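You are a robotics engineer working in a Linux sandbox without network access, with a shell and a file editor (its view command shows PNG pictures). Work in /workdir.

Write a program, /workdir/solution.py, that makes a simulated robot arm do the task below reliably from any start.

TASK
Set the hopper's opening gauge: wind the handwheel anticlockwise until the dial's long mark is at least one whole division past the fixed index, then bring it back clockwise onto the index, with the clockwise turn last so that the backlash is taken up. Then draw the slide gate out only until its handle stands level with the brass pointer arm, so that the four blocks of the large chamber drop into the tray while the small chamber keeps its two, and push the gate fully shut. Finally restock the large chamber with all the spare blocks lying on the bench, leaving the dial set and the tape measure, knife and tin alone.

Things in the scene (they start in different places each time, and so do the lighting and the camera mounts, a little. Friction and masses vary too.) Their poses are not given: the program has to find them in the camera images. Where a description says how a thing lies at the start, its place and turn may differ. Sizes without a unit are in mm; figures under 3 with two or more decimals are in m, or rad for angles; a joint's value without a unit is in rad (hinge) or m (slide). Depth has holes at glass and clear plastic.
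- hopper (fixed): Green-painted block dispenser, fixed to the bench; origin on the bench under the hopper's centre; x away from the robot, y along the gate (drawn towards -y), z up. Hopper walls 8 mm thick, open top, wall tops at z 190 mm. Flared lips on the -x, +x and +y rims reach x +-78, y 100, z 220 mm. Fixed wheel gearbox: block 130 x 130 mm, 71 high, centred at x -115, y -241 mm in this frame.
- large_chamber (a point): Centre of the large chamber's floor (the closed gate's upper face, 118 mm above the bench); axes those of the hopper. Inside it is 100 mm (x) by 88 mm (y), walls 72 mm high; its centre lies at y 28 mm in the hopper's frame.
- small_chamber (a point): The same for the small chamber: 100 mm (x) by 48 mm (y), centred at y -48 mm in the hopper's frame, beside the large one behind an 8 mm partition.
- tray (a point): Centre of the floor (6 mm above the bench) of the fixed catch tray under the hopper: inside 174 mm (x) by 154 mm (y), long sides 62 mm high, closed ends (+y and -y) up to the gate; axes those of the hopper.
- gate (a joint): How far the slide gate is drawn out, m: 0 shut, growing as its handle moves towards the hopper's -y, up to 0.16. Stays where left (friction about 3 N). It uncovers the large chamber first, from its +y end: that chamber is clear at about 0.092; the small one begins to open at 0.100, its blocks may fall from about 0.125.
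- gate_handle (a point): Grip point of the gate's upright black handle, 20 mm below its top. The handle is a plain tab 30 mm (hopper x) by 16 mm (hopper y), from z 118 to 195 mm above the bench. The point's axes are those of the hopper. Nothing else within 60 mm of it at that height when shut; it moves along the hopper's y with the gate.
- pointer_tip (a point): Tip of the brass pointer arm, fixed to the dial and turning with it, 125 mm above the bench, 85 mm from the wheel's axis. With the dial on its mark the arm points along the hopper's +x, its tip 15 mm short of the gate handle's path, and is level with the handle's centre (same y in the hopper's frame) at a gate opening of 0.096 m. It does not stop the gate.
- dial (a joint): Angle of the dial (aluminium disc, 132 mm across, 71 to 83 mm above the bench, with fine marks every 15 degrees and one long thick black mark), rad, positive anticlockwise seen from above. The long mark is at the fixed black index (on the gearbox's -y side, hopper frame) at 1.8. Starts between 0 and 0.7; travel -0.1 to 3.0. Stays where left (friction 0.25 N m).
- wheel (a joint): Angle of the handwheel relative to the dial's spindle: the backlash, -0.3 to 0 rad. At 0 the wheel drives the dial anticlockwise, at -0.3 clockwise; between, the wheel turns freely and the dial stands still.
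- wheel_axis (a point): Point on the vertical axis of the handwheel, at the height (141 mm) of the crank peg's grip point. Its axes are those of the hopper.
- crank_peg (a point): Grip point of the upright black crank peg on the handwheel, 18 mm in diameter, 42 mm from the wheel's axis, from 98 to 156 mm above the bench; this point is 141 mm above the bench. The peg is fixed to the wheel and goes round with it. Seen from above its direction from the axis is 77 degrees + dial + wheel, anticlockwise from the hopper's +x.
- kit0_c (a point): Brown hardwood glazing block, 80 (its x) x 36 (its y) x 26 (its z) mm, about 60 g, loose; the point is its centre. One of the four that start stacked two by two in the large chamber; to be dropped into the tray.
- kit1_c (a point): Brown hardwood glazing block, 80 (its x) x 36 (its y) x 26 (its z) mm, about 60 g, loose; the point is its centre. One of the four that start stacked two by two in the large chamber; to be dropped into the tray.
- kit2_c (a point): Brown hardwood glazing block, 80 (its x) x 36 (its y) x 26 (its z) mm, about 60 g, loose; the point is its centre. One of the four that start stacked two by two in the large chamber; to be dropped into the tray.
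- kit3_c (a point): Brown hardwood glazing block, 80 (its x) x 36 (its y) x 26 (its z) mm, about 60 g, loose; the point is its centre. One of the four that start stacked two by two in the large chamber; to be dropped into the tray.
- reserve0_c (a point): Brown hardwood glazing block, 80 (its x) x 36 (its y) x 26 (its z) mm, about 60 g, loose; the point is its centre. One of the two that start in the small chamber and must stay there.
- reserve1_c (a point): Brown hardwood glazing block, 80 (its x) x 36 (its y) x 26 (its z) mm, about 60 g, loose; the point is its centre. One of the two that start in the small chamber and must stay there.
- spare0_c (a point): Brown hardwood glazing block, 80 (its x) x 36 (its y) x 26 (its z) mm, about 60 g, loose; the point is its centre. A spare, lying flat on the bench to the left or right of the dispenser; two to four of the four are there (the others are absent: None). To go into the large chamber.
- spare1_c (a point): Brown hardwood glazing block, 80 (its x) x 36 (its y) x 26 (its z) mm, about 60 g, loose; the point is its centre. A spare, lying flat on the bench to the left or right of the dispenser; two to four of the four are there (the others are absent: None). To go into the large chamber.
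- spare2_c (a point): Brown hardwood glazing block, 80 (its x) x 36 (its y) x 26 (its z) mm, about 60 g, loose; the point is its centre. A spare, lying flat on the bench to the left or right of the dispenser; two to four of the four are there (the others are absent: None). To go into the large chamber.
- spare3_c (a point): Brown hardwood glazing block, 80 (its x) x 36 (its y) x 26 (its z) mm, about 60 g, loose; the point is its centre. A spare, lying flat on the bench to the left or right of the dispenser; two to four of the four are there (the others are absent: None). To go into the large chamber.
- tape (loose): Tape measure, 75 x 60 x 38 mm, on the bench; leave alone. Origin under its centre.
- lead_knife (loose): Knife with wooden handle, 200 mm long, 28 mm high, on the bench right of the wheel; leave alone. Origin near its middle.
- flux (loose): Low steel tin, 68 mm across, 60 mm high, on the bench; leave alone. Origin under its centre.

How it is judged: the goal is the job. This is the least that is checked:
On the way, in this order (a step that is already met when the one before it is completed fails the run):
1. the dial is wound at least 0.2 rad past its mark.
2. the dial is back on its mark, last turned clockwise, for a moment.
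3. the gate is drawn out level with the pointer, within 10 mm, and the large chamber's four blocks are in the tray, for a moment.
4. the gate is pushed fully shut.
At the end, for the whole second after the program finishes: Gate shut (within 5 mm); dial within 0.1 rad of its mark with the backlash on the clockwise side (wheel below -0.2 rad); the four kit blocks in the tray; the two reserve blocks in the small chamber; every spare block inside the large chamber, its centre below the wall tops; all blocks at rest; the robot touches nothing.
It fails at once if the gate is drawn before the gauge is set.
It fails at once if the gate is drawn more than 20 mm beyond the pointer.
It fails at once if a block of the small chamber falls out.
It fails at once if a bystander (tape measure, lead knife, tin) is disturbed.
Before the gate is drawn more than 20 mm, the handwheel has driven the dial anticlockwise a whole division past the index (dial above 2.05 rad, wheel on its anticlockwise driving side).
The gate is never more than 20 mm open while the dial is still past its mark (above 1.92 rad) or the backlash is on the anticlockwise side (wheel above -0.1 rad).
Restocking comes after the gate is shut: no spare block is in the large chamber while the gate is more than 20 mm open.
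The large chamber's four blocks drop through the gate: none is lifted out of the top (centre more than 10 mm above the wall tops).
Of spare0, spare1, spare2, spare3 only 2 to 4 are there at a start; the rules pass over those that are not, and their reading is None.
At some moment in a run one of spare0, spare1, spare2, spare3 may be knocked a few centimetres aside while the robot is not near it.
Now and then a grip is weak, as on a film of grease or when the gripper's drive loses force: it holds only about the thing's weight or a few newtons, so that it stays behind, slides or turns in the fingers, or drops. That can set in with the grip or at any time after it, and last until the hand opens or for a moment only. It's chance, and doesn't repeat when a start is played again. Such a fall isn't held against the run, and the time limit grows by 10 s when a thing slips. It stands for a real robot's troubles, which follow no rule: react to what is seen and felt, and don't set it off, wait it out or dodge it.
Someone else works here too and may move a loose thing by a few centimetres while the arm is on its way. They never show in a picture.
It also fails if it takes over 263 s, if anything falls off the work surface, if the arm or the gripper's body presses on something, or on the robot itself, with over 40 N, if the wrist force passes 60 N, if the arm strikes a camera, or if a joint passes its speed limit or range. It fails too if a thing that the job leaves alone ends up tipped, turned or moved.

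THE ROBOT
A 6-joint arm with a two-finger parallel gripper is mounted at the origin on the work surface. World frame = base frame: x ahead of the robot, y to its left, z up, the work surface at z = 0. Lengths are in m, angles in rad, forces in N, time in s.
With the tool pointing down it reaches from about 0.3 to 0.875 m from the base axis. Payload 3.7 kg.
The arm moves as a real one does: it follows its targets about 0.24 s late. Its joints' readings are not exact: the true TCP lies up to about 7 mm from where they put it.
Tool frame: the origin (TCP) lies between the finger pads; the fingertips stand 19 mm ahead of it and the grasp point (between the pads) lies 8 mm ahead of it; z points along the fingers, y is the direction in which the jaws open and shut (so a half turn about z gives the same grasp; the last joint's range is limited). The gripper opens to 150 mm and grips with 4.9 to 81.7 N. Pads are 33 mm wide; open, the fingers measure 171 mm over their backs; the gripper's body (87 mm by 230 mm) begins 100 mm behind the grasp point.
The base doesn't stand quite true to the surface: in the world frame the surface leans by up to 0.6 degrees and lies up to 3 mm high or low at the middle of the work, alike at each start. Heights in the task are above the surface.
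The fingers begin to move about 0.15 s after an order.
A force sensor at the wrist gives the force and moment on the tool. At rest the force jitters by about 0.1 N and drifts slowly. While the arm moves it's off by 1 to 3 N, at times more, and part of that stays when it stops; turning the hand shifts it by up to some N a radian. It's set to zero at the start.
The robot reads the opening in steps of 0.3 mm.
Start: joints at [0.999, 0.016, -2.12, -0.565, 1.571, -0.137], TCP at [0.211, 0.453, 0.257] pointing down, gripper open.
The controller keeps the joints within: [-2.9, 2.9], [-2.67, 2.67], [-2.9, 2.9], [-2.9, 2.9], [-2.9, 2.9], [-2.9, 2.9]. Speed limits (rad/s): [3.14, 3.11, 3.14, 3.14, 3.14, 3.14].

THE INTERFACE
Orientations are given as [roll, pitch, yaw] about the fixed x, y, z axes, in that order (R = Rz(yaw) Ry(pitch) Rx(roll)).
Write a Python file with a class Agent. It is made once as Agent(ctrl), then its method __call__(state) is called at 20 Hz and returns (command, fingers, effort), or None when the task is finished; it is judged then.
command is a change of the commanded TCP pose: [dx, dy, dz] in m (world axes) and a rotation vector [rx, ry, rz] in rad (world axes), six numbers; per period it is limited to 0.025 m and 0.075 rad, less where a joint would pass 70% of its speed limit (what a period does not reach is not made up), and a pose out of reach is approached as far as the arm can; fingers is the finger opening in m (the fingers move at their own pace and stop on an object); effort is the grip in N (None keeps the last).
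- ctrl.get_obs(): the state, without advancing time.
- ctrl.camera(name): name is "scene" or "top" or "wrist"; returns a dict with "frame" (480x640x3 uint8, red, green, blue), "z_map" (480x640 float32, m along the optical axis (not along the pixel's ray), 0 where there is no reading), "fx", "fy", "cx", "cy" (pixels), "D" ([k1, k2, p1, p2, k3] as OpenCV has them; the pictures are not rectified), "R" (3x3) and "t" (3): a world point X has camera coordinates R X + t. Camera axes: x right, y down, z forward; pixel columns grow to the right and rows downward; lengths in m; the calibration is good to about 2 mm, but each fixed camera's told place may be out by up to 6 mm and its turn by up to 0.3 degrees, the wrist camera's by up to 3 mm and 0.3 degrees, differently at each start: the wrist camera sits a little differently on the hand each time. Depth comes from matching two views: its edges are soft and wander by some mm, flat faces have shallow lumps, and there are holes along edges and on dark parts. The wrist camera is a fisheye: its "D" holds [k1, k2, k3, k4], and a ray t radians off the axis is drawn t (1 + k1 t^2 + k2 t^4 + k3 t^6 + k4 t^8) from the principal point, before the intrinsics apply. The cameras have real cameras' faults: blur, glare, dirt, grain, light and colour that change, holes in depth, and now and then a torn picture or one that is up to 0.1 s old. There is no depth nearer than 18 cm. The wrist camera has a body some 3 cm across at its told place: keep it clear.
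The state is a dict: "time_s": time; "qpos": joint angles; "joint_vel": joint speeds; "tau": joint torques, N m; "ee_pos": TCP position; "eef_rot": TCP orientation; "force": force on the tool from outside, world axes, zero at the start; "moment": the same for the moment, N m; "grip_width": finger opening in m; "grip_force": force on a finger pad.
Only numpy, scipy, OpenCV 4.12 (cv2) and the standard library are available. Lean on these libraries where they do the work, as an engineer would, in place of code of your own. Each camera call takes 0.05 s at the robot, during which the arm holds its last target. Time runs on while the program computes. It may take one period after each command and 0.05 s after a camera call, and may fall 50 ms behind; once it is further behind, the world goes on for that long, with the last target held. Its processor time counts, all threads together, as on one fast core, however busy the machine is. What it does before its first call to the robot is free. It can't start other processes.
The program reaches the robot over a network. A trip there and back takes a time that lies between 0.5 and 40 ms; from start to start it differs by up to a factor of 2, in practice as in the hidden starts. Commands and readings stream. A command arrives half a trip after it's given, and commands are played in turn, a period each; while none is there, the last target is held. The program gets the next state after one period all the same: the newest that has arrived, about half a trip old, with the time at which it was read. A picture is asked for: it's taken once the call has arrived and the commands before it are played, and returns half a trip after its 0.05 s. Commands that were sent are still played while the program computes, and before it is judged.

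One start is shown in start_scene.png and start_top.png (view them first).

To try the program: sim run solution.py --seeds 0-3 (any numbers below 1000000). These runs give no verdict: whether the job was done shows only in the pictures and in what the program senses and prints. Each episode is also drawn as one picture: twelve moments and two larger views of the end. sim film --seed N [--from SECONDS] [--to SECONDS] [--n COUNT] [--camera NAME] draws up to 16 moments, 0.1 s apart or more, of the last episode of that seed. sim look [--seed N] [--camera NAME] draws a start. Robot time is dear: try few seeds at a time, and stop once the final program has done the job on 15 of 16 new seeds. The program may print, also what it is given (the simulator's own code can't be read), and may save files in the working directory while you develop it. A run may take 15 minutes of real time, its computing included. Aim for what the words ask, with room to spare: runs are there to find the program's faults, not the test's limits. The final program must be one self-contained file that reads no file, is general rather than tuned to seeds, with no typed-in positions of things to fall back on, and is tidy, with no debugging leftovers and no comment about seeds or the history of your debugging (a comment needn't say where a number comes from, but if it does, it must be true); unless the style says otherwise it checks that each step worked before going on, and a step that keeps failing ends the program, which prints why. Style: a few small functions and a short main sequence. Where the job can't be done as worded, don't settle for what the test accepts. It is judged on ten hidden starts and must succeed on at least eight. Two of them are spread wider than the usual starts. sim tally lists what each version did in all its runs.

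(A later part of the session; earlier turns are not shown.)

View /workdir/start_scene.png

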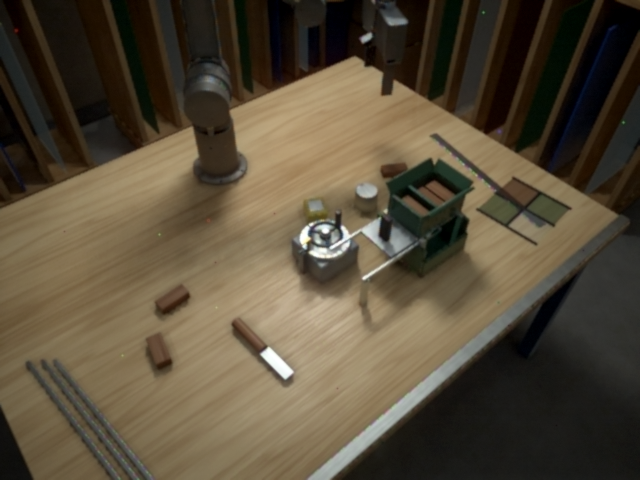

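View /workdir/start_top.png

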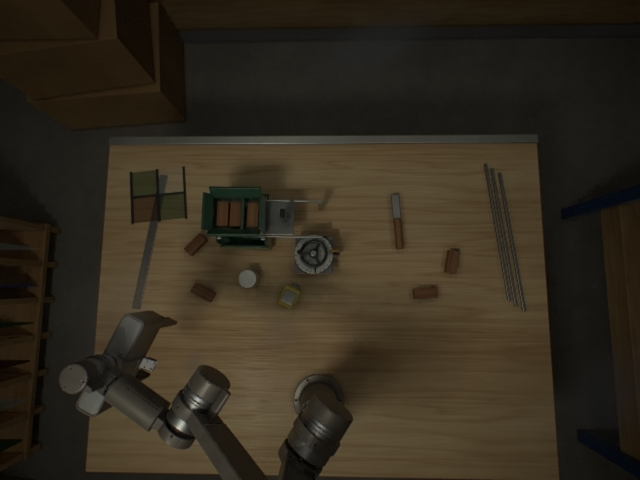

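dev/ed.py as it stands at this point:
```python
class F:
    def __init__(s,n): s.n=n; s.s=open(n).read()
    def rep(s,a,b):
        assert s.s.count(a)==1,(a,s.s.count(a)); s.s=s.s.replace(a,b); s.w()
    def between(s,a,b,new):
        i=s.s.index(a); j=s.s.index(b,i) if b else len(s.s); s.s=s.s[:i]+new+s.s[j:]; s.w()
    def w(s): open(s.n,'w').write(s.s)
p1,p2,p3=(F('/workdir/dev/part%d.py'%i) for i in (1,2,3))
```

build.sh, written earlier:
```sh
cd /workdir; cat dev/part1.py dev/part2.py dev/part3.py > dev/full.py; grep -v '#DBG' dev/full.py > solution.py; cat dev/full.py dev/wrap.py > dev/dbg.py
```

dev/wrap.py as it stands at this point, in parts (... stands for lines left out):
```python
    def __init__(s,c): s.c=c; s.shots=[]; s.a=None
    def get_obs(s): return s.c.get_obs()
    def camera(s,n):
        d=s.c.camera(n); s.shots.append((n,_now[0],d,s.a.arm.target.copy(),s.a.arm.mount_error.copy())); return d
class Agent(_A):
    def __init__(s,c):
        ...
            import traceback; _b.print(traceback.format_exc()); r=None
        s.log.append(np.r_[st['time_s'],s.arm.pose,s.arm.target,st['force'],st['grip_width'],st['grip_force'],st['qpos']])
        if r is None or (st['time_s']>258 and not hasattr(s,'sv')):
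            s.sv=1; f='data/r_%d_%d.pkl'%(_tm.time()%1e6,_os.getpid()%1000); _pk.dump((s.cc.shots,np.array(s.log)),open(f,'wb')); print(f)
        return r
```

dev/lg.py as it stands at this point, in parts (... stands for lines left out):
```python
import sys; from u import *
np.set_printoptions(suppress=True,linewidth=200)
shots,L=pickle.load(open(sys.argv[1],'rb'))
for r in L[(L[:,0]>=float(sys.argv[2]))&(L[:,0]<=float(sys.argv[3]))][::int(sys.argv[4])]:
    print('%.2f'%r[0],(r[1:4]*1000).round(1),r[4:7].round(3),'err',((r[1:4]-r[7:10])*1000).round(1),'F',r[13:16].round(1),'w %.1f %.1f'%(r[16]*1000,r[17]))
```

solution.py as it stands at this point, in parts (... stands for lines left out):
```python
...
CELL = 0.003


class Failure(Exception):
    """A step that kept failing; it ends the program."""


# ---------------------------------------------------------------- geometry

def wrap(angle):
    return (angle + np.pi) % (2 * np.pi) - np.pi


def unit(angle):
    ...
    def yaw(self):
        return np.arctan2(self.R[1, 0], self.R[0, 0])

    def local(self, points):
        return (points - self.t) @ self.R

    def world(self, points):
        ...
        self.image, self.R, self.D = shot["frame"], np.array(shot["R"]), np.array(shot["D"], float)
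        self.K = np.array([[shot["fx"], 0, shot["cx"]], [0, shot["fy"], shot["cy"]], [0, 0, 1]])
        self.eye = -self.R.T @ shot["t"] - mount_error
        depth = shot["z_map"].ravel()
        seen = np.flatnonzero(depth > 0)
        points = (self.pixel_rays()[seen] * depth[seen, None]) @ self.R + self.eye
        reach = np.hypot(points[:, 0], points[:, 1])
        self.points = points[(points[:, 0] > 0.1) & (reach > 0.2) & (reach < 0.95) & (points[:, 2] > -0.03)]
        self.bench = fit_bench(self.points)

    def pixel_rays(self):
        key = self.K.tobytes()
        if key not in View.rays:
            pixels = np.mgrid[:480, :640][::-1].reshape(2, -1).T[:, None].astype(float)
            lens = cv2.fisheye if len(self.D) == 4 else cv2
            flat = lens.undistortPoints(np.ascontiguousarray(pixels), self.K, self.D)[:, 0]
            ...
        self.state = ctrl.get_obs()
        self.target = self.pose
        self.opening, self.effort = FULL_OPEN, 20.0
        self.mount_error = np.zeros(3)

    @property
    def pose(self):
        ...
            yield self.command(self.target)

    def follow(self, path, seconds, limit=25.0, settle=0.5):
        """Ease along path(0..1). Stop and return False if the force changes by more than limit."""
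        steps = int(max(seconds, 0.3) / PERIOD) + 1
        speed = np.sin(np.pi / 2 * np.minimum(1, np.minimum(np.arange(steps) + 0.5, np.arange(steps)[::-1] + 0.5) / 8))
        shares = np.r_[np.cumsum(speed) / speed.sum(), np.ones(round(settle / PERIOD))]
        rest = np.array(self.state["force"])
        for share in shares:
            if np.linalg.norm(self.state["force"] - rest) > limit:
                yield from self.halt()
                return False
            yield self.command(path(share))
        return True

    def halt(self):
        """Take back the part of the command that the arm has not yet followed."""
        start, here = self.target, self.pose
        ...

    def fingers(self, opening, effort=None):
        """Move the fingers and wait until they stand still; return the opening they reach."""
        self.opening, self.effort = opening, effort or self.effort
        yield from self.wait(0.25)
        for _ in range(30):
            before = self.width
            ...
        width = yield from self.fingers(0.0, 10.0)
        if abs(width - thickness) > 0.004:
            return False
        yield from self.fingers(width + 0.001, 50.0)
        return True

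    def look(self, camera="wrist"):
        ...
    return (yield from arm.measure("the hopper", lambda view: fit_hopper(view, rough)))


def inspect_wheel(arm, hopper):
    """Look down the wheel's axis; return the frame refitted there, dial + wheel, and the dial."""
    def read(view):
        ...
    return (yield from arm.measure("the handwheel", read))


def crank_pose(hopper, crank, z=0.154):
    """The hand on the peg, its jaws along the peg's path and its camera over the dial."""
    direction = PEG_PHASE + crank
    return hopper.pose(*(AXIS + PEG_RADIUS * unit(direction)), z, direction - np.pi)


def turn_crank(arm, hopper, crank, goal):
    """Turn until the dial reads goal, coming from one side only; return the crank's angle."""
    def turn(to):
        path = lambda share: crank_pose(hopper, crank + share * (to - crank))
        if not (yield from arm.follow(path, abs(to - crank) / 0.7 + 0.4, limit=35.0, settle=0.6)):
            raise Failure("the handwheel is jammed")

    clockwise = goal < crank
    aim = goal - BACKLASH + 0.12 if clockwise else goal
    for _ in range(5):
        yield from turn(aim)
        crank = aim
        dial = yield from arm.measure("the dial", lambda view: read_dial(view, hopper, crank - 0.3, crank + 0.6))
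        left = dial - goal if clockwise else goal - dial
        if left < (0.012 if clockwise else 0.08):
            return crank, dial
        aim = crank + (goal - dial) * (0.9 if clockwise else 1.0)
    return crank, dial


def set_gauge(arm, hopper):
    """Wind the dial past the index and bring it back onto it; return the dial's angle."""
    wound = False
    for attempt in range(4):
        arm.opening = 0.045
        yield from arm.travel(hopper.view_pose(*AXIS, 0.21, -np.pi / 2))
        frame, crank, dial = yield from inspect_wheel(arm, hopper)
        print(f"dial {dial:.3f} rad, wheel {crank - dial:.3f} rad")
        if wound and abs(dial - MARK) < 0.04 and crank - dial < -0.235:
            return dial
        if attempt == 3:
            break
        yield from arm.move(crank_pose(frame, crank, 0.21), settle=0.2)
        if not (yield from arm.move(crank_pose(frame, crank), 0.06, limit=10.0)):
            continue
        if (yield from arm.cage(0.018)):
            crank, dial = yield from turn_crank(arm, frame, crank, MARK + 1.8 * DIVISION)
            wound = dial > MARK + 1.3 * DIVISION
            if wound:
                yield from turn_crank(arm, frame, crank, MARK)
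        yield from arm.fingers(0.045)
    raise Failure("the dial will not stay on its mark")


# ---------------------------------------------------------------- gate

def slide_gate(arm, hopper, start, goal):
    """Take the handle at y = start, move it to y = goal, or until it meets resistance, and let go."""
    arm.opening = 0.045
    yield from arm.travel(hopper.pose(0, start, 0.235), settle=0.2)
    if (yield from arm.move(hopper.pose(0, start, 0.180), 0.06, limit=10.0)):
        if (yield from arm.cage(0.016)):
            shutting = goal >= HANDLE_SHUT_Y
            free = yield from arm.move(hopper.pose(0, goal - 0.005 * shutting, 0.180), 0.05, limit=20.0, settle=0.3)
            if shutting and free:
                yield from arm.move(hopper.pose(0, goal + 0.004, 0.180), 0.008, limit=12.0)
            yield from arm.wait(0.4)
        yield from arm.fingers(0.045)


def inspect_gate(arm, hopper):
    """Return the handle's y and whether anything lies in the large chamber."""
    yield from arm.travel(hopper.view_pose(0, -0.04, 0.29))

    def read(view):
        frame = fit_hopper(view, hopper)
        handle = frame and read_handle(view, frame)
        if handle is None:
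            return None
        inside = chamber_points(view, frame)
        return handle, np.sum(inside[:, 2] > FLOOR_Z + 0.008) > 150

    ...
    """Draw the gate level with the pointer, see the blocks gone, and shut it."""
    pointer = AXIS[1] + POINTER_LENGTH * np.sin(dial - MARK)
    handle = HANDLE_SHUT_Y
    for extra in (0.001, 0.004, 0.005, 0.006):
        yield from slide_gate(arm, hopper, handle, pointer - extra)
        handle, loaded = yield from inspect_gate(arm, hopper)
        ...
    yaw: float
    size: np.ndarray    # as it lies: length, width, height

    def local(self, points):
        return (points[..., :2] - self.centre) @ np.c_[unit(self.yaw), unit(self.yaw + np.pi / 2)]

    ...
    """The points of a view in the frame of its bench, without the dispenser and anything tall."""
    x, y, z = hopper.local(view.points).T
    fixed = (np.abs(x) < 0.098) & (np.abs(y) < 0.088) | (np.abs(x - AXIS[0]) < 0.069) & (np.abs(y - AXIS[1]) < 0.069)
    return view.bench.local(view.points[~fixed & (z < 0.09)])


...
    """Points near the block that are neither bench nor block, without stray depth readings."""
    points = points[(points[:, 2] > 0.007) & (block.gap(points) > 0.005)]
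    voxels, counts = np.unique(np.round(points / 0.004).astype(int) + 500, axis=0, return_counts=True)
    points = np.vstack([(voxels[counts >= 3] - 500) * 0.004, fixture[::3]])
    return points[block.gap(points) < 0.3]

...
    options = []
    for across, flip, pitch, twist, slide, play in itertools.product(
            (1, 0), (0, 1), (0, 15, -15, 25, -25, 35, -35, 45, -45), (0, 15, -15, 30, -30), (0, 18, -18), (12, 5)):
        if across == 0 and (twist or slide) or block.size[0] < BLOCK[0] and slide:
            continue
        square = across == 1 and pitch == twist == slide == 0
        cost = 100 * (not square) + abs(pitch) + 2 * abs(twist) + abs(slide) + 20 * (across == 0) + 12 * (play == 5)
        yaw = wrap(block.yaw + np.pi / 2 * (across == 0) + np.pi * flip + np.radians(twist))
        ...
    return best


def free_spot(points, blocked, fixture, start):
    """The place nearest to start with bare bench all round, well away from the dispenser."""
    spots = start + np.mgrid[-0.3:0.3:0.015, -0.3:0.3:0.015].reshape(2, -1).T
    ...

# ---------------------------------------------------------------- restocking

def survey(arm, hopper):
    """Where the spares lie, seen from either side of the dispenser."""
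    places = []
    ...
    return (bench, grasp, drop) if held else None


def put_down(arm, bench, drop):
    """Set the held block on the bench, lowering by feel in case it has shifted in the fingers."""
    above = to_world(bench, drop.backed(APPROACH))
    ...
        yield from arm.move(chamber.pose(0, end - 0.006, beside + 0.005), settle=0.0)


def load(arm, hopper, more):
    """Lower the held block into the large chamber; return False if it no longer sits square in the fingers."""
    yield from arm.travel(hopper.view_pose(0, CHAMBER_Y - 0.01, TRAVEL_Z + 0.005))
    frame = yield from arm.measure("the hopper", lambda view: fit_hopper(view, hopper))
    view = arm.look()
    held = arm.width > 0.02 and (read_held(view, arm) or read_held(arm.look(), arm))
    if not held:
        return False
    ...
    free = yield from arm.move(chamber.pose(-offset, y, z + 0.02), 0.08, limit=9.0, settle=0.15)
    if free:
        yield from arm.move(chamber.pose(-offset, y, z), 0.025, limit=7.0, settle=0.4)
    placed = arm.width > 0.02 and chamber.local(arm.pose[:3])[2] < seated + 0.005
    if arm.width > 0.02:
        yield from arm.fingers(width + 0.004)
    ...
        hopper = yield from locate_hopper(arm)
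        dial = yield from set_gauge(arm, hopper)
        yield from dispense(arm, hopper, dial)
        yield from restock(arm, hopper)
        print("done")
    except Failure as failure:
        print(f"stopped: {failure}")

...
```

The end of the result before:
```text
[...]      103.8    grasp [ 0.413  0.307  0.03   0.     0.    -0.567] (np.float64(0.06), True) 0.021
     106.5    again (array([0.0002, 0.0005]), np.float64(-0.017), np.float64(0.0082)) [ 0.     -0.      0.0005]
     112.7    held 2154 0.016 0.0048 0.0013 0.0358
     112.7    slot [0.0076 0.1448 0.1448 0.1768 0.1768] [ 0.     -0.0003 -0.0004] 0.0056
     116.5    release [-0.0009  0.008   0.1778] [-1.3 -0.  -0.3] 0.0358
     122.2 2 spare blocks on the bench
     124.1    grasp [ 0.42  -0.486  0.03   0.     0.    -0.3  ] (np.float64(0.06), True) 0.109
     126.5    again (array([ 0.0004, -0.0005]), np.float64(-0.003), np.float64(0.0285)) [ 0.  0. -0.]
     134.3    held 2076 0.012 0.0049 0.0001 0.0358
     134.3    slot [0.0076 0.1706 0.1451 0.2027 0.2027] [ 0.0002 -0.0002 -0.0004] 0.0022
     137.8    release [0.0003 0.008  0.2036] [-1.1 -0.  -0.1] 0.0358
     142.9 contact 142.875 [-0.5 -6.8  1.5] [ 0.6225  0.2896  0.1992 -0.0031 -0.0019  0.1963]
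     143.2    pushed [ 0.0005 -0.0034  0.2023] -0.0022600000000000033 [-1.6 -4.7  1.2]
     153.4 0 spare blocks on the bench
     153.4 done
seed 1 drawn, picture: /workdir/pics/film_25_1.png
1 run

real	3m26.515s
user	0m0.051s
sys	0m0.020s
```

View /workdir/pics/film_25_1.png

```bash
cd /workdir; ls -la data | tail -4; sim film --seed 1 --from 55 --to 63 --n 16
```

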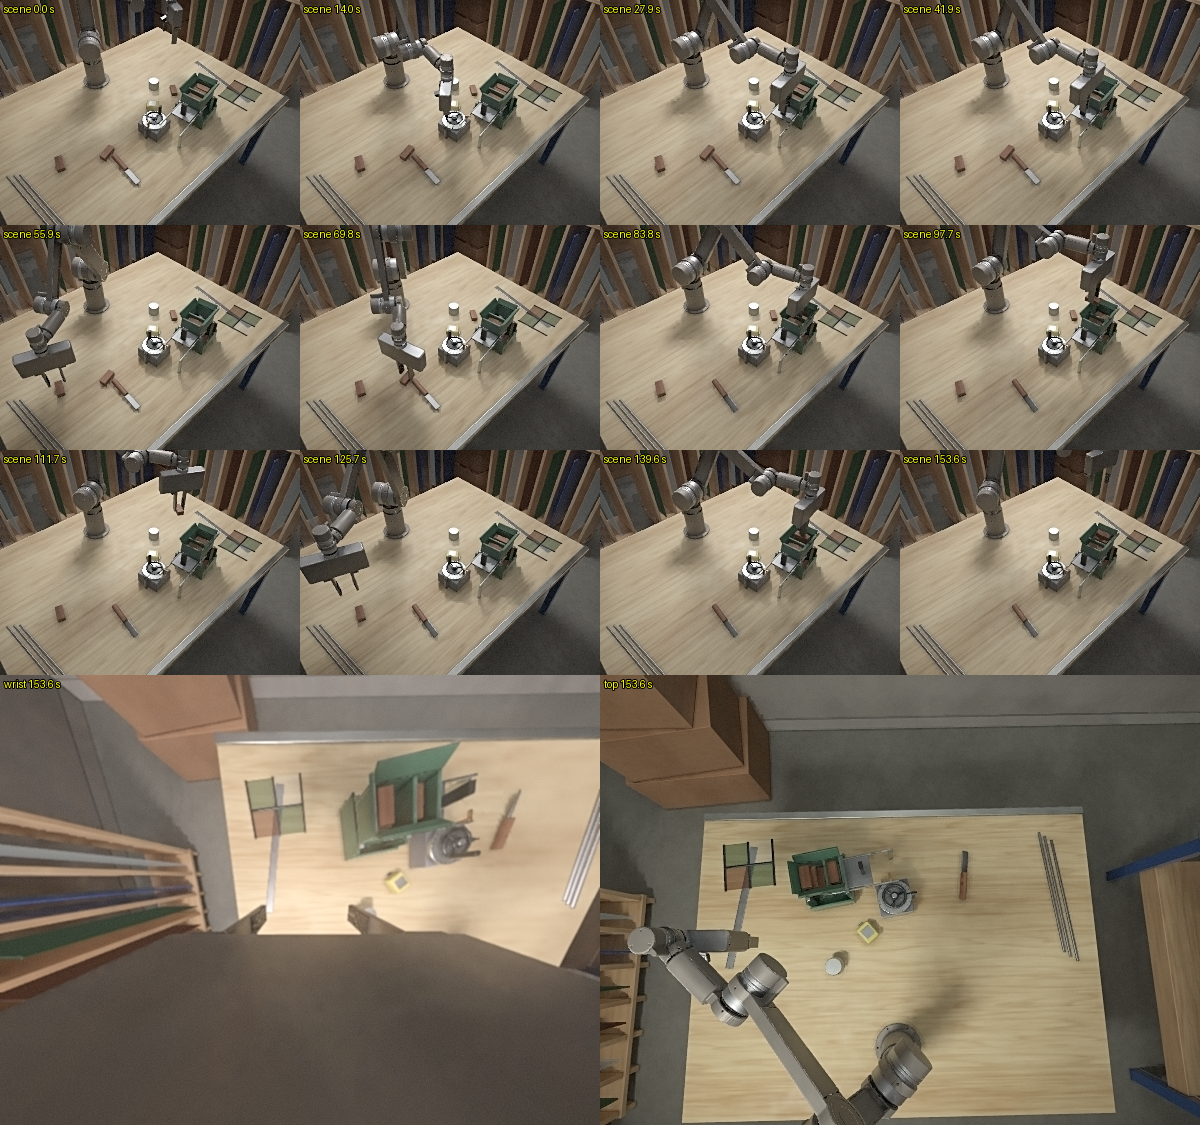

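```text
-rw-r--r-- 1 agent agent 21510100 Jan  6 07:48 c1_1799221683863.pkl
-rw-r--r-- 1 agent agent 28076077 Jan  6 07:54 r_222080_620.pkl
-rw-r--r-- 1 agent agent 34631551 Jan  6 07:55 r_222107_621.pkl
-rw-r--r-- 1 agent agent 67108864 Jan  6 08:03 r_222583_192.pkl
picture: /workdir/pics/part_0_1.png
```

View /workdir/pics/part_0_1.png

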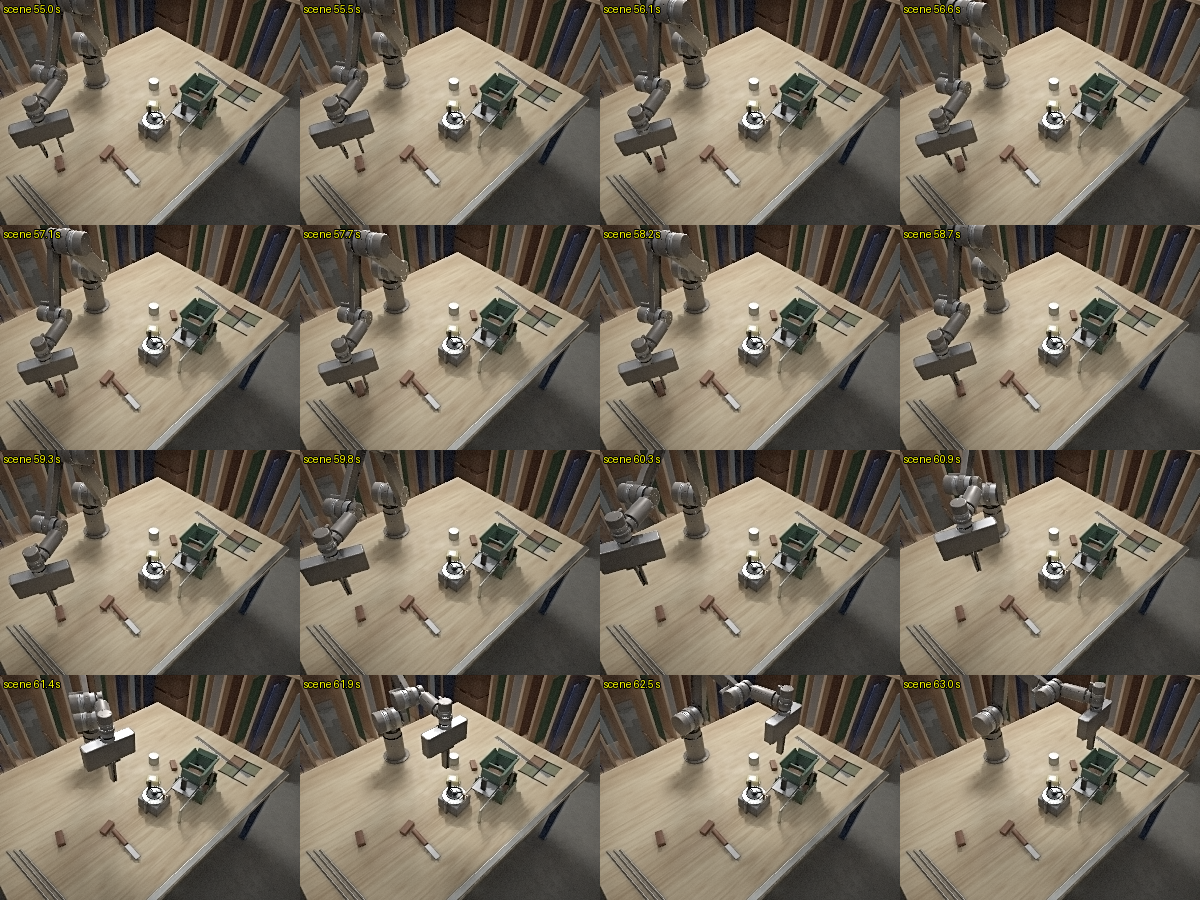

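```bash
cd /workdir/dev; rm ../data/r_222583_192.pkl; python3 - <<'E'
from ed import *
p1.between('class Failure','# -----','''class Failure(Exception):
    """A step that kept failing; it ends the program."""


class Slip(Exception):
    """What the fingers held is no longer between them."""


''')
p1.between('        depth = shot["z_map"].ravel()','    def pixel_rays','''        depth = shot["z_map"]
        seen = np.flatnonzero(depth > 0)
        points = (self.pixel_rays()[seen] * depth.ravel()[seen, None]) @ self.R + self.eye
        steps = cv2.dilate(depth, None) - cv2.erode(np.where(depth > 0, depth, 9), None)
        reach = np.hypot(points[:, 0], points[:, 1])
        keep = (points[:, 0] > 0.1) & (reach > 0.2) & (reach < 0.95) & (points[:, 2] > -0.03)
        self.points = points[keep]
        self.smeared = steps.ravel()[seen[keep]] > 0.025  # readings on the soft edge of something tall
        self.bench = fit_bench(self.points)

''')
p1.rep("        self.mount_error = np.zeros(3)\n","        self.held = None  # the width of what is in the fingers\n        self.mount_error = np.zeros(3)\n")
p1.rep('''                return False
            yield self.command(path(share))''','''                return False
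            if self.held and abs(self.width - self.held) > 0.008:
                self.held = None
                yield from self.halt()
                raise Slip
            yield self.command(path(share))''')
p1.rep("        self.opening, self.effort = opening, effort or self.effort\n        yield from self.wait(0.25)","        self.opening, self.effort, self.held = opening, effort or self.effort, None\n        yield from self.wait(0.3)")
p1.rep("        yield from self.fingers(width + 0.001, 50.0)\n","        self.held = yield from self.fingers(width + 0.001, 50.0)\n")
p1.between('def inspect_wheel','def crank_pose','''def read_gauge(view, hopper):
    """From a view down the wheel's axis: the frame centred on it, dial + wheel, and the dial."""
    frame = centre_on_wheel(view, hopper)
    crank = frame and read_peg(view, frame)
    dial = None if crank is None else read_dial(view, frame, crank - 0.15, crank + BACKLASH + 0.15)
    return None if dial is None else (frame, crank, dial)


''')
p1.between('def turn_crank','def inspect_gate','''def turn_crank(arm, hopper, crank, goal):
    """Turn until the dial reads goal, coming from one side only; return the crank's and the dial's angle."""
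    def read(view):
        frame = centre_on_wheel(view, hopper)
        print("   centre", frame and np.round(hopper.local(frame.t), 4))  #DBG
        return read_dial(view, frame or hopper, aim - 0.4, aim + 0.7)

    clockwise = goal < crank
    aim = goal - BACKLASH + 0.1 if clockwise else goal + 0.06
    for _ in range(5):
        path = lambda share: crank_pose(hopper, crank + share * (aim - crank))
        if not (yield from arm.follow(path, abs(aim - crank) / 0.8 + 0.4, limit=30.0, settle=0.6)):
            raise Slip
        crank, dial = aim, (yield from arm.measure("the dial", read))
        if dial < goal + 0.012 if clockwise else dial > goal - 0.08:
            break
        aim += 0.9 * (goal - dial)
    return crank, dial


def wind(arm, hopper, crank):
    """Take the peg, wind the dial past the index and back onto it; return whether it got far enough past."""
    wound = False
    yield from arm.move(crank_pose(hopper, crank, 0.21), settle=0.2)
    if (yield from arm.move(crank_pose(hopper, crank), 0.06, limit=10.0)) and (yield from arm.cage(0.018)):
        try:
            crank, dial = yield from turn_crank(arm, hopper, crank, MARK + 1.8 * DIVISION)
            wound = dial > MARK + 1.3 * DIVISION
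            if wound:
                yield from turn_crank(arm, hopper, crank, MARK)
        except Slip:
            print("lost hold of the crank peg")
    yield from arm.fingers(0.045)
    return wound


def set_gauge(arm, hopper, wound=False):
    """Wind until the dial is seen on its mark with the backlash taken up; return the dial's angle."""
    for tries_left in (3, 2, 1, 0):
        arm.opening = 0.045
        yield from arm.travel(hopper.view_pose(*AXIS, 0.21, -np.pi / 2))
        frame, crank, dial = yield from arm.measure("the handwheel", lambda view: read_gauge(view, hopper))
        print("   centre", np.round(hopper.local(frame.t), 4))  #DBG
        print(f"dial {dial:.3f} rad, wheel {crank - dial:.3f} rad")
        if wound and abs(dial - MARK) < 0.05 and crank - dial < -0.235:
            return dial
        if tries_left:
            wound = yield from wind(arm, frame, crank)
    raise Failure("the dial cannot be set on its mark")


# ---------------------------------------------------------------- gate

def slide_gate(arm, hopper, start, goal):
    """Take the handle at y = start, move it to y = goal unless it meets resistance, and let go."""
    at = lambda y, z=0.18: hopper.pose(0, y, z)
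    arm.opening = 0.045
    yield from arm.travel(at(start, 0.235), settle=0.2)
    if (yield from arm.move(at(start), 0.06, limit=10.0)) and (yield from arm.cage(0.016)):
        try:
            if goal < HANDLE_SHUT_Y:
                yield from arm.move(at(goal), 0.05, limit=22.0, settle=0.7)
            elif (yield from arm.move(at(goal - 0.005), 0.05, limit=22.0, settle=0.3)):
                yield from arm.move(at(goal + 0.005), 0.01, limit=12.0)
        except Slip:
            print("lost hold of the gate's handle")
    yield from arm.fingers(0.045)


''')
p1.rep("(0.001, 0.004, 0.005, 0.006)","(0.002, 0.004, 0.006, 0.007)")

p2.rep("view.points[~fixed & (z < 0.09)]","view.points[~fixed & ~view.smeared & (z < 0.09)]")
p2.rep("counts >= 3","counts >= 2")
p2.rep("square = across == 1 and pitch == twist == slide == 0","square = across == 1 and pitch == twist == slide == 0 and not block.on_end")
p2.rep("block.size[0] < BLOCK[0] and slide","block.on_end and slide")
p2.rep("    def local(self, points):\n        return (points[..., :2]","    @property\n    def on_end(self):\n        return self.size[2] == BLOCK[0]\n\n    def local(self, points):\n        return (points[..., :2]")
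p2.between('def free_spot','# -----','''def choose_drop(block, grasp, points, blocked, fixture):
    """Where to set the block down again: the nearest place with bare bench all round, away from the dispenser."""
    spots = block.centre + np.mgrid[-0.3:0.3:0.015, -0.3:0.3:0.015].reshape(2, -1).T
    spots = spots[np.abs(np.linalg.norm(spots, axis=1) - 0.56) < 0.14]
    distance = lambda others, places: cKDTree(others[:, :2]).query(places, distance_upper_bound=0.2)[0]
    ring = spots[:, None] + 0.05 * unit(np.arange(8) * np.pi / 4).T
    seen = np.mean(distance(thin(points[np.abs(points[:, 2]) < 0.005], 20000), ring) < 0.015, axis=1) > 0.8
    spots = spots[seen & (distance(blocked, spots) > 0.075) & (distance(fixture[fixture[:, 2] > 0.1][::5], spots) > 0.15)]
    tilts = (0.55, -0.55) if block.on_end else (0,)  # so that a block standing on end topples when let go
    for spot, tilt in itertools.product(sorted(spots, key=lambda s: np.linalg.norm(s - block.centre)), tilts):
        drop = grasp._replace(pose=grasp.pose + np.r_[spot - block.centre, 0, 0, tilt, 0])
        if abs(drop.pose[4]) < 0.8 and within_reach(drop.pose) and clearance(drop, blocked, 0.01) > 0.01:
            return drop
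    return grasp


''')
p2.between('def survey','def put_down','''def survey(arm, hopper, viewpoints):
    """Where the spares lie, seen from viewpoints given as (x in the world, y from the hopper)."""
    places = []
    for x, y in sorted(viewpoints, key=lambda v: abs(hopper.t[1] + v[1] - arm.target[1])):
        arm.opening = FULL_OPEN
        yield from arm.travel(np.array([x, hopper.t[1] + y, 0.31, 0, 0, 0]), settle=0.4)
        found = find_blocks(np.vstack([loose_points(arm.look(), hopper) for _ in range(2)]))
        print("   found", [(b.centre.round(3), b.size[2].item()) for b in found])  #DBG
        places += [b.centre for b in found if all(np.linalg.norm(b.centre - p) > 0.028 for p in places)]
    return places


def to_world(bench, pose):
    return np.r_[bench.world(pose[:3]), pose[3:]]


def plan_pick(arm, hopper, place, attempt):
    """Look down on the block near place; return (bench, block, grasp, drop), or None."""
    x, y, _ = hopper.local(np.r_[place + 0.02 * min(attempt, 1) * unit(2.0 * attempt), 0])
    arm.opening = 0.11
    yield from arm.travel(hopper.view_pose(x, y + 0.03 * (0 < y < 0.17), TRAVEL_Z + 0.01), settle=0.4)
    views = [arm.look() for _ in range(2)]
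    points = np.vstack([loose_points(view, hopper) for view in views])
    block = nearest_block(points, place)
    if block is None:
        print("   no block")  #DBG
        return None
    bench = views[0].bench
    fixture = bench.local(hopper.world(FIXTURE))
    blocked = obstacles(points, block, fixture)
    grasp = choose_grasp(block, blocked)
    return grasp and (bench, block, grasp, choose_drop(block, grasp, points, blocked, fixture))


def confirm_grasp(view, hopper, block, grasp):
    """The grasp, corrected by a last close look, or None if the block or a neighbour has been moved."""
    points = loose_points(view, hopper)
    points = points[tool_rotation(grasp.pose).inv().apply(points - grasp.backed(APPROACH)[:3])[:, 2] > TIP + 0.01]
    seen = nearest_block(points, block.centre)
    print("   again", seen and (np.round(seen.centre - block.centre, 4), round(float(seen.yaw - block.yaw), 3)))  #DBG
    if seen is None or np.linalg.norm(seen.centre - block.centre) > 0.006 or abs(np.sin(seen.yaw - block.yaw)) > 0.12:
        return None
    grasp = grasp._replace(pose=grasp.pose + np.r_[seen.centre - block.centre, 0, 0, 0, 0])
    blocked = obstacles(points, seen, view.bench.local(hopper.world(FIXTURE)))
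    print("   clear", round(clearance(grasp, blocked, -1), 4))  #DBG
    return grasp if clearance(grasp, blocked, -0.001) > -0.001 else None


def pick(arm, hopper, bench, block, grasp):
    """Take the block and lift it a little; return whether it is held."""
    above = to_world(bench, grasp.backed(APPROACH))
    arm.opening = grasp.opening
    yield from arm.travel(above, settle=0.45)
    grasp = confirm_grasp(arm.look(), hopper, block, grasp) or confirm_grasp(arm.look(), hopper, block, grasp)
    if grasp is None:
        return False
    if ((yield from arm.move(to_world(bench, grasp.backed(0.028)), 0.15, limit=10.0, settle=0.15))
            and (yield from arm.move(to_world(bench, grasp.pose), 0.04, limit=7.0, settle=0.3))):
        width = yield from arm.fingers(0.0, 30.0)
        print("   grip", round(width, 4), round(arm.state["grip_force"], 1), np.round(arm.state["force"], 1))  #DBG
        if np.abs(block.size[:2] - width).min() < 0.007:
            arm.held = width
        else:
            yield from arm.fingers(grasp.opening)
    yield from arm.move(to_world(bench, grasp.backed(APPROACH)), 0.15, settle=0.1)
    return arm.held is not None


''')
p2.rep("def load(arm, hopper, more):","def load(arm, hopper):")
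p2.rep("    held = arm.width > 0.02 and (read_held(view, arm) or read_held(arm.look(), arm))","    held = read_held(view, arm) or read_held(arm.look(), arm)")
p2.between("    placed = arm.width","",'''    placed = chamber.local(arm.pose[:3])[2] < seated + 0.005
    print("   release", np.round(chamber.local(arm.pose[:3]), 4), np.round(arm.state["force"], 1), round(arm.width, 4))  #DBG
    yield from arm.fingers(width + 0.004)
    if placed and y > 0:
        yield from push_to_wall(arm, chamber, y, rest, width)
    yield from arm.rise()
    return True


def transfer(arm, hopper, place):
    """Bring the block near place into the chamber, by way of a free spot if it cannot be taken squarely."""
    for attempt in range(4):
        plan = yield from plan_pick(arm, hopper, place, attempt)
        if plan is None:
            continue
        bench, block, grasp, drop = plan
        place = block.centre
        try:
            if (yield from pick(arm, hopper, bench, block, grasp)):
                if grasp.square and (yield from load(arm, hopper)):
                    return
                place = block.centre + drop.pose[:2] - grasp.pose[:2]
                yield from put_down(arm, bench, drop)
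        except Slip:
            print("a block slipped from the fingers")
            arm.opening = arm.width
            away = np.linalg.norm(arm.target[:2] - place) > 0.1
            if not away and arm.target[2] < APPROACH:
                yield from arm.shift(tool_rotation(arm.target).apply([0, 0, arm.target[2] - APPROACH - 0.03]))
            yield from arm.rise()
            if away:
                return


def count_loaded(arm, hopper):
    """How many blocks lie in the large chamber, judged by their volume, and how high they reach."""
    yield from arm.travel(hopper.view_pose(0, CHAMBER_Y, TRAVEL_Z + 0.02))
    frame = yield from arm.measure("the hopper", lambda view: fit_hopper(view, hopper))
    points = chamber_points(arm.look(), frame)
    points = points[np.abs(points[:, 0]) < 0.03]
    strips = np.digitize(points[:, 1], np.linspace(-0.037, 0.037, 13))
    heights = ndimage.median(points[:, 2], strips, np.unique(strips))
    print("   profile", np.round(heights, 3), (np.mean(heights) - FLOOR_Z) * 2 / BLOCK[2])  #DBG
    return round((np.mean(heights) - FLOOR_Z) * 2 / BLOCK[2] + 0.1), np.max(heights)


def restock(arm, hopper):
    """Load the spares until a survey finds the bench empty, then count them in the chamber."""
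    sides = [(0.39, 0.24), (0.39, -0.42)]
    places = yield from survey(arm, hopper, sides)
    spares = len(places)
    for _ in range(5):
        print(f"{len(places)} spare blocks on the bench")
        for place in places[::-1]:
            yield from transfer(arm, hopper, place)
        loaded, top = yield from count_loaded(arm, hopper)
        further = [(0.66, 0.2), (0.66, -0.3), (0.39, -0.08)]
        places = yield from survey(arm, hopper, sides)
        if not places and loaded < max(spares, 2):
            places = yield from survey(arm, hopper, further)
        if not places:
            break
    print(f"{loaded} blocks in the large chamber")
    if places or loaded < max(spares, 2):
        raise Failure("not every spare block could be brought into the chamber")
    if top > WALL_Z + BLOCK[2] / 2:
        raise Failure("a block stands out of the chamber")
''')
p3.rep("        yield from restock(arm, hopper)\n","        yield from restock(arm, hopper)\n        yield from set_gauge(arm, hopper, wound=True)\n")
s=open('wrap.py').read()
s=s.replace("s.shots.append((n,_now[0],d,","s.shots.append((n,_now[0],dict(d,frame=d['frame'][:330].copy() if n=='wrist' else d['frame'],z_map=(d['z_map'][:330 if n=='wrist' else 480]*1e4).clip(0,65000).astype('u2')),")
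s=s.replace("_pk.dump((s.cc.shots,np.array(s.log)),open(f,'wb'));","[_pk.dump((s.cc.shots[i:i+40],np.array(s.log)),open(f+('.%d'%(i//40) if i else ''),'wb')) for i in range(0,len(s.cc.shots),40)];")
open('wrap.py','w').write(s)
open('u.py','a').write('''
def load_run(f):
    S=[]
    for g in sorted(glob.glob(f+'*')):
        s,L=pickle.load(open(g,'rb')); S+=s
    for s in S:
        d=s[2]; k=480-len(d['frame'])
        if d['z_map'].dtype==np.uint16:
            d['frame']=np.pad(d['frame'],((0,k),(0,0),(0,0))); d['z_map']=np.pad(d['z_map'],((0,k),(0,0))).astype('f4')/1e4
    return S,L
''')
E
sed -i "s/pickle.load(open(sys.argv\[1\],'rb'))/load_run(sys.argv[1])/" show.py lg.py
cd ..; sh dev/build.sh; python3 -c "import sys;sys.path.insert(0,'dev');import full"; time sim run dev/dbg.py --seeds 0,7,10,12
```

```text
seed 0: ran (118.96 s, 0.1 s of it while the program computed)
  peaks (forces smoothed over 0.04 s; joint_speed as a share of its limit): {'wrist_N': 15.99, 'joint_speed': 0.53}; upsets: ['spare1 knocked at 46.3 s']
  printed:
       5.8    dial 0.287 0.66 0.06
       5.8    centre [0.002  0.0005 0.0009]
       5.8 dial 0.287 rad, wheel -0.235 rad
      13.1    centre [-0.0016 -0.      0.0004]
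      13.1    dial 2.211 0.85 0.14
      15.1    centre [-0.0006  0.      0.0008]
      15.1    dial 1.895 0.8 0.18
      16.3    centre [-0.0007 -0.0001  0.0008]
      16.3    dial 1.81 0.83 0.22
      20.5    dial 1.832 0.86 0.17
      20.5    centre [0.0019 0.0004 0.001 ]
      20.5 dial 1.832 rad, wheel -0.310 rad
      32.2 gate 0.0921 1299 0 [0.041 0.069 0.085]
      40.1 contact 40.1417 [-6.5 -9.5  4.1] [ 0.6071  0.0748  0.1779 -0.0063 -0.0016 -0.1059]
      43.0 gate -0.0008 2400 0 [0.116 0.118 0.119]
      44.8    found [(array([ 0.448, -0.323]), 0.026), (array([ 0.592, -0.367]), 0.026)]
      47.5    found [(array([ 0.448, -0.316]), 0.026), (array([ 0.524, -0.354]), 0.026)]
      47.5 3 spare blocks on the bench
      48.9    grasp [ 0.503 -0.356  0.03   0.     0.     0.089] (np.float64(0.06), False) 0.0075
      51.1    again (array([-0.0009, -0.0012]), 0.016)
      51.1    clear 0.0082
      53.9    grip 0.0358 29.9 [ 1.4 -1.   1.6]
      63.8    grasp [ 0.524 -0.413  0.03   0.     0.     0.067] (np.float64(0.06), True) 0.0385
      66.1    again (array([-0.0022, -0.0009]), 0.02)
      66.1    clear 0.0192
      68.8    grip 0.0358 30.0 [ 1.5 -1.   1.2]
      73.5    held 2137 0.014 0.0053 0.0007 0.0358
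      73.5    slot [0.0076 0.1185 0.1185 0.151  0.151 ] [ 0.0001 -0.0002 -0.0006] 0.0016
      77.7    release [-0.0004  0.0081  0.152 ] [ 1.8 -1.6 -0.3] 0.0358
      82.6 contact 82.5833 [-2.6 -6.   3.8] [ 0.6249  0.2431  0.1482 -0.0014 -0.002  -0.1025]
      82.9    pushed [ 0.0007 -0.0038  0.1502] -0.0022600000000000033 [-1.1 -7.6  2.9]
      86.7    no block
      87.6    no block
      88.6    no block
      89.5    no block
      90.8    grasp [ 0.448 -0.317  0.03   0.     0.     1.489] (np.float64(0.06), True) 0.0344
      94.2    again (array([-0.0005, -0.0028]), -0.004)
      94.2    clear 0.0167
      97.0    grip 0.0358 30.0 [-1.3  0.6  1.5]
     101.4    held 2104 0.009 0.0054 0.0004 0.0358
     101.4    slot [-0.0126  0.1187  0.1443  0.1512  0.1663] [ 0.0002 -0.0002 -0.0006] 0.0017
     105.4    release [-1.000e-04 -1.210e-02  1.673e-01] [ 2.1 -1.8 -0.3] 0.0358
     107.6    profile [0.119 0.142 0.144 0.144 0.144 0.144 0.143 0.143 0.144 0.143 0.144 0.144] 1.7914728583225958
     109.3    found []
     112.0    found []
     113.7    found []
     115.5    found []
     117.5    found []
     117.5 2 blocks in the large chamber
     117.5 stopped: not every spare block could be brought into the chamber
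     117.5 data/r_222867_451.pkl
seed 7: ran (115.78 s, 0.12 s of it while the program computed)
  peaks (forces smoothed over 0.04 s; joint_speed as a share of its limit): {'wrist_N': 16.51, 'joint_speed': 0.52}; upsets: ['spare2 knocked at 29.2 s']
  printed:
       5.8    dial 0.409 0.75 0.1
       5.8    centre [0.0021 0.0028 0.0009]
       5.8 dial 0.409 rad, wheel -0.115 rad
      12.7    centre [-0.0009 -0.0016 -0.0009]
      12.7    dial 2.206 0.83 0.15
      14.7    centre [-0.0007 -0.001  -0.0008]
      14.7    dial 1.885 0.8 0.18
      15.9    centre [-0.0009 -0.001  -0.0007]
      15.9    dial 1.814 0.81 0.22
      17.0    centre [-0.0007 -0.0011 -0.0007]
      17.0    dial 1.796 0.81 0.23
      21.2    dial 1.818 0.86 0.18
      21.2    centre [0.0021 0.0028 0.001 ]
      21.2 dial 1.818 rad, wheel -0.300 rad
      32.9 gate 0.0935 1019 0 [0.03  0.033 0.079]
      41.1 contact 41.0667 [ -3.  -12.3   1. ] [ 0.5617  0.0623  0.1798 -0.0089 -0.0014 -0.0382]
      44.0 gate -0.0011 2353 0 [0.116 0.117 0.119]
      45.6    found [(array([ 0.298, -0.338]), 0.026), (array([0.516, 0.355]), 0.026)]
      48.4    found []
      48.4 2 spare blocks on the bench
      50.9    grasp [0.515 0.356 0.031 0.    0.262 1.722] (np.float64(0.104), False) 0.0239
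      54.4    again (array([ 0.002, -0.002]), -0.009)
      54.4    clear 0.0112
      57.2    grip 0.0799 30.0 [-0.7  0.1  0.7]
      68.6    grasp [0.483 0.461 0.03  0.    0.    0.15 ] (np.float64(0.06), True) 0.035
      70.8    again (array([ 0.0004, -0.0005]), 0.014)
      70.8    clear 0.0277
      73.6    grip 0.0358 30.0 [-0.6 -1.1  0.7]
      77.2    held 2143 0.015 0.0057 0.0012 0.0358
      77.2    slot [0.0076 0.1181 0.1183 0.1511 0.1511] [ 0.0005  0.0003 -0.0003] 0.0031
      81.4    release [-0.0009  0.0081  0.1521] [-0.  -1.  -0.5] 0.0358
      86.3 contact 86.2583 [-3.  -6.3  3.7] [ 0.5683  0.2315  0.1492 -0.0027 -0.0023 -0.0329]
      86.6    pushed [ 0.0006 -0.0035  0.1499] -0.0022600000000000033 [-2.3 -6.2  2.8]
      90.5    grasp [ 0.296 -0.338  0.03   0.     0.     1.172] (np.float64(0.06), True) 0.093
      93.5    again (array([ 0.0005, -0.0009]), -0.022)
      93.5    clear -0.0001
      96.3    grip 0.0358 29.9 [-0.5  0.6  1.3]
     100.9    held 2100 0.01 0.0059 0.0006 0.0358
     100.9    slot [-0.0126  0.1183  0.1442  0.1513  0.1662] [ 0.0005  0.0004 -0.0004] 0.0025
     104.8    release [-0.0003 -0.0122  0.1672] [-0.2 -1.3 -1.2] 0.0358
     107.1    profile [0.118 0.142 0.143 0.143 0.143 0.143 0.143 0.142 0.143 0.143 0.143 0.143] 1.7539794095644803
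     108.7    found []
     111.4    found []
     111.4 2 blocks in the large chamber
     114.4    dial 1.818 0.87 0.17
     114.4    centre [0.002  0.0028 0.001 ]
     114.4 dial 1.818 rad, wheel -0.300 rad
     114.4 done
     114.4 data/r_222843_455.pkl
seed 10: ran (133.02 s, 0.23 s of it while the program computed)
  peaks (forces smoothed over 0.04 s; joint_speed as a share of its limit): {'wrist_N': 21.0, 'joint_speed': 0.49}; upsets: ['spare2 knocked at 15.7 s']
  printed:
       6.2    dial 0.315 0.82 0.19
       6.2    centre [0.0015 0.0004 0.0005]
       6.2 dial 0.315 rad, wheel -0.205 rad
      13.3    centre [-0.0012  0.0001  0.0006]
      13.3    dial 2.226 1.03 0.19
      15.3    centre [-0.0006  0.0001  0.0006]
      15.3    dial 1.895 0.94 0.19
      16.5    centre [-0.0005  0.0001  0.0007]
      16.5    dial 1.815 1.0 0.21
      17.6    centre [-0.0006  0.0001  0.0007]
      17.6    dial 1.801 0.98 0.22
      21.9    dial 1.822 0.96 0.18
      21.9    centre [0.0011 0.0005 0.0006]
      21.9 dial 1.822 rad, wheel -0.305 rad
      33.5 gate 0.0933 1164 0 [0.028 0.043 0.079]
      41.6 contact 41.5667 [  3.4 -10.4  -8.2] [ 0.6019 -0.0938  0.1768 -0.0054 -0.0011 -0.0634]
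      44.5 gate -0.0013 2353 0 [0.116 0.117 0.119]
      46.2    found [(array([ 0.345, -0.36 ]), 0.026), (array([0.406, 0.333]), 0.026)]
      49.0    found [(array([ 0.344, -0.357]), 0.026), (array([0.404, 0.332]), 0.026), (array([ 0.583, -0.323]), 0.026)]
      49.0 3 spare blocks on the bench
      50.3    grasp [ 0.585 -0.322  0.031  0.     0.262  0.286] (np.float64(0.06), False) 0.0065
      52.7    again (array([-0.0016, -0.0019]), -0.025)
      52.7    clear 0.0059
      55.4    grip 0.0358 29.9 [0.2 0.1 0.9]
      65.5    grasp [ 0.583 -0.381  0.03   0.     0.     0.281] (np.float64(0.06), True) 0.0272
      67.9    again (array([-0.0015, -0.0012]), -0.007)
      67.9    clear 0.0267
      70.7    grip 0.0358 30.0 [0.1 0.3 0.8]
      74.9    held 2119 0.011 0.0058 0.0005 0.0358
      74.9    slot [0.0076 0.1185 0.1186 0.1515 0.1515] [-0.      0.0002 -0.0006] 0.0025
      79.0    release [-0.0002  0.0081  0.1524] [ 0.7  0.4 -0.6] 0.0358
      83.9 contact 83.9417 [-3.  -7.   2.8] [ 0.6126  0.0753  0.1469 -0.0035 -0.002  -0.0599]
      84.3    pushed [ 0.0003 -0.0039  0.1503] -0.0022600000000000033 [-2.1 -4.7  2.1]
      87.3    grasp [ 0.406  0.333  0.03   0.     0.    -0.502] (np.float64(0.06), True) 0.033
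      89.7    again (array([ 0.0007, -0.0011]), 0.006)
      89.7    clear 0.0309
      92.5    grip 0.0358 30.0 [ 0.3 -0.2  1.3]
      96.3    held 2138 0.017 0.0053 0.0015 0.0358
      96.3    slot [-0.0126  0.1186  0.144   0.1511  0.166 ] [ 0.0001 -0.     -0.0007] 0.0001
     100.2    release [-0.0012 -0.0121  0.167 ] [ 0.6  0.1 -0.4] 0.0358
     103.8    grasp [ 0.344 -0.356  0.03   0.     0.    -0.089] (np.float64(0.06), True) 0.0361
     106.0    again (array([-0.0001, -0.0008]), -0.007)
     106.0    clear 0.0193
     108.8    grip 0.0358 30.0 [-0.   0.9  2.3]
     113.0    held 2066 0.012 0.0056 0.0003 0.0358
     113.0    slot [0.0076 0.1442 0.1443 0.177  0.177 ] [ 0.      0.0001 -0.0006] 0.0015
     116.8    release [-0.      0.0081  0.178 ] [ 0.6  0.2 -0.4] 0.0358
     121.7 contact 121.7 [-3.3 -6.3  3. ] [ 0.6127  0.0752  0.1726 -0.0029 -0.002  -0.0607]
     122.0    pushed [ 0.0003 -0.0037  0.176 ] -0.0022600000000000033 [-2.  -4.7  2.1]
     124.2    profile [0.136 0.143 0.143 0.143 0.143 0.143 0.142 0.166 0.169 0.169 0.169 0.169] 2.701763366328869
     125.8    found []
     128.6    found []
     128.6 3 blocks in the large chamber
     131.7    dial 1.812 0.97 0.19
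     131.7    centre [0.0014 0.0005 0.0006]
     131.7 dial 1.812 rad, wheel -0.290 rad
     131.7 done
     131.7 data/r_222860_456.pkl
seed 12: ran (123.28 s, 0.17 s of it while the program computed)
  peaks (forces smoothed over 0.04 s; joint_speed as a share of its limit): {'wrist_N': 17.16, 'joint_speed': 0.5}; upsets: ['spare1 knocked at 14.6 s']
  printed:
       5.7    dial 0.049 0.92 0.16
       5.7    centre [0.002  0.0001 0.0011]
       5.7 dial 0.049 rad, wheel -0.065 rad
      13.1    centre [-0.0014 -0.0001  0.0008]
      13.1    dial 2.221 1.06 0.17
      15.1    centre [-0.0009  0.0002  0.0009]
      15.1    dial 1.9 0.96 0.21
      16.3    centre [-0.001   0.0002  0.0009]
      16.3    dial 1.82 0.99 0.23
      17.4    centre [-0.001   0.      0.0008]
      17.4    dial 1.797 0.99 0.23
      21.6    dial 1.81 1.19 0.19
      21.6    centre [0.0019 0.0001 0.001 ]
      21.6 dial 1.810 rad, wheel -0.305 rad
      33.3 gate 0.0952 972 0 [0.041 0.077 0.08 ]
      41.4 contact 41.3583 [ -6.7 -10.8   4. ] [ 0.5905  0.089   0.1773 -0.0072 -0.0014 -0.0553]
      44.3 gate 0.0004 2349 0 [0.117 0.118 0.12 ]
      46.0    found [(array([0.426, 0.28 ]), 0.026), (array([ 0.515, -0.485]), 0.026), (array([0.539, 0.423]), 0.026)]
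      48.8    found [(array([0.426, 0.286]), 0.026), (array([ 0.512, -0.477]), 0.026)]
      48.8 3 spare blocks on the bench
      51.4    grasp [ 0.537  0.423  0.03   0.     0.    -0.888] (np.float64(0.06), True) 0.0073
      54.1    again (array([ 0.0011, -0.0006]), 0.002)
      54.1    clear 0.0072
      56.9    grip 0.0358 30.0 [0.1 0.4 1.2]
      60.5    held 2189 0.019 0.0039 0.0015 0.0358
      60.5    slot [0.0076 0.1191 0.1193 0.1502 0.1502] [-0.0001 -0.0006 -0.0005] 0.0009
      64.6    release [-0.0012  0.0081  0.1512] [-0.   0.6 -0.4] 0.0358
      69.5 contact 69.5167 [-3.  -6.3  4.2] [ 0.5997  0.2581  0.1481 -0.0024 -0.0023 -0.0525]
      69.9    pushed [ 0.0007 -0.0034  0.1509] -0.0022600000000000033 [-2.4 -4.1  2.7]
      74.0    grasp [ 0.511 -0.475  0.03   0.     0.    -0.39 ] (np.float64(0.06), True) 0.089
      76.3    again (array([-0.0008, -0.0003]), -0.006)
      76.3    clear 0.003
      79.1    grip 0.0358 30.0 [-0.5  0.9  1. ]
      84.0    held 2101 0.017 0.0042 0.0009 0.0358
      84.0    slot [-0.0126  0.1191  0.1446  0.1505  0.1666] [-0.0002 -0.0007 -0.0004] -0.0007
      87.9    release [-0.0006 -0.0121  0.1676] [-0.4  0.5 -0.5] 0.0358
      90.5    grasp [0.426 0.281 0.03  0.    0.    2.931] (np.float64(0.06), True) 0.0221
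      95.0    again (array([ 0.002 , -0.0021]), 0.002)
      95.0    clear 0.0232
      97.8    grip 0.0358 29.9 [-0.4 -0.3  1.5]
     103.2    held 2209 0.013 0.0035 0.0017 0.0358
     103.2    slot [0.0076 0.1451 0.1453 0.1758 0.1758] [-0.0002 -0.0007 -0.0005] 0.0012
     107.1    release [-0.0014  0.0081  0.1768] [-0.2  0.7 -0.5] 0.0358
     112.0 contact 111.9667 [-2.6 -5.2  3.3] [ 0.5996  0.2581  0.1741 -0.0018 -0.0021 -0.0521]
     112.3    pushed [ 0.0006 -0.0032  0.1768] -0.0022600000000000033 [-2.2 -4.2  2.4]
     114.5    profile [0.118 0.14  0.144 0.144 0.144 0.144 0.144 0.168 0.17  0.17  0.17  0.17 ] 2.647856084216751
     116.1    found []
     118.8    found []
     118.8 3 blocks in the large chamber
     121.9    dial 1.815 1.22 0.13
     121.9    centre [0.0016 0.0005 0.0011]
     121.9 dial 1.815 rad, wheel -0.305 rad
     121.9 done
     121.9 data/r_222861_454.pkl
seed 0 drawn, picture: /workdir/pics/film_29_0.png
seed 7 drawn, picture: /workdir/pics/film_29_7.png
seed 10 drawn, picture: /workdir/pics/film_29_10.png
seed 12 drawn, picture: /workdir/pics/film_29_12.png
4 run

real	2m47.819s
user	0m0.047s
sys	0m0.001s
```

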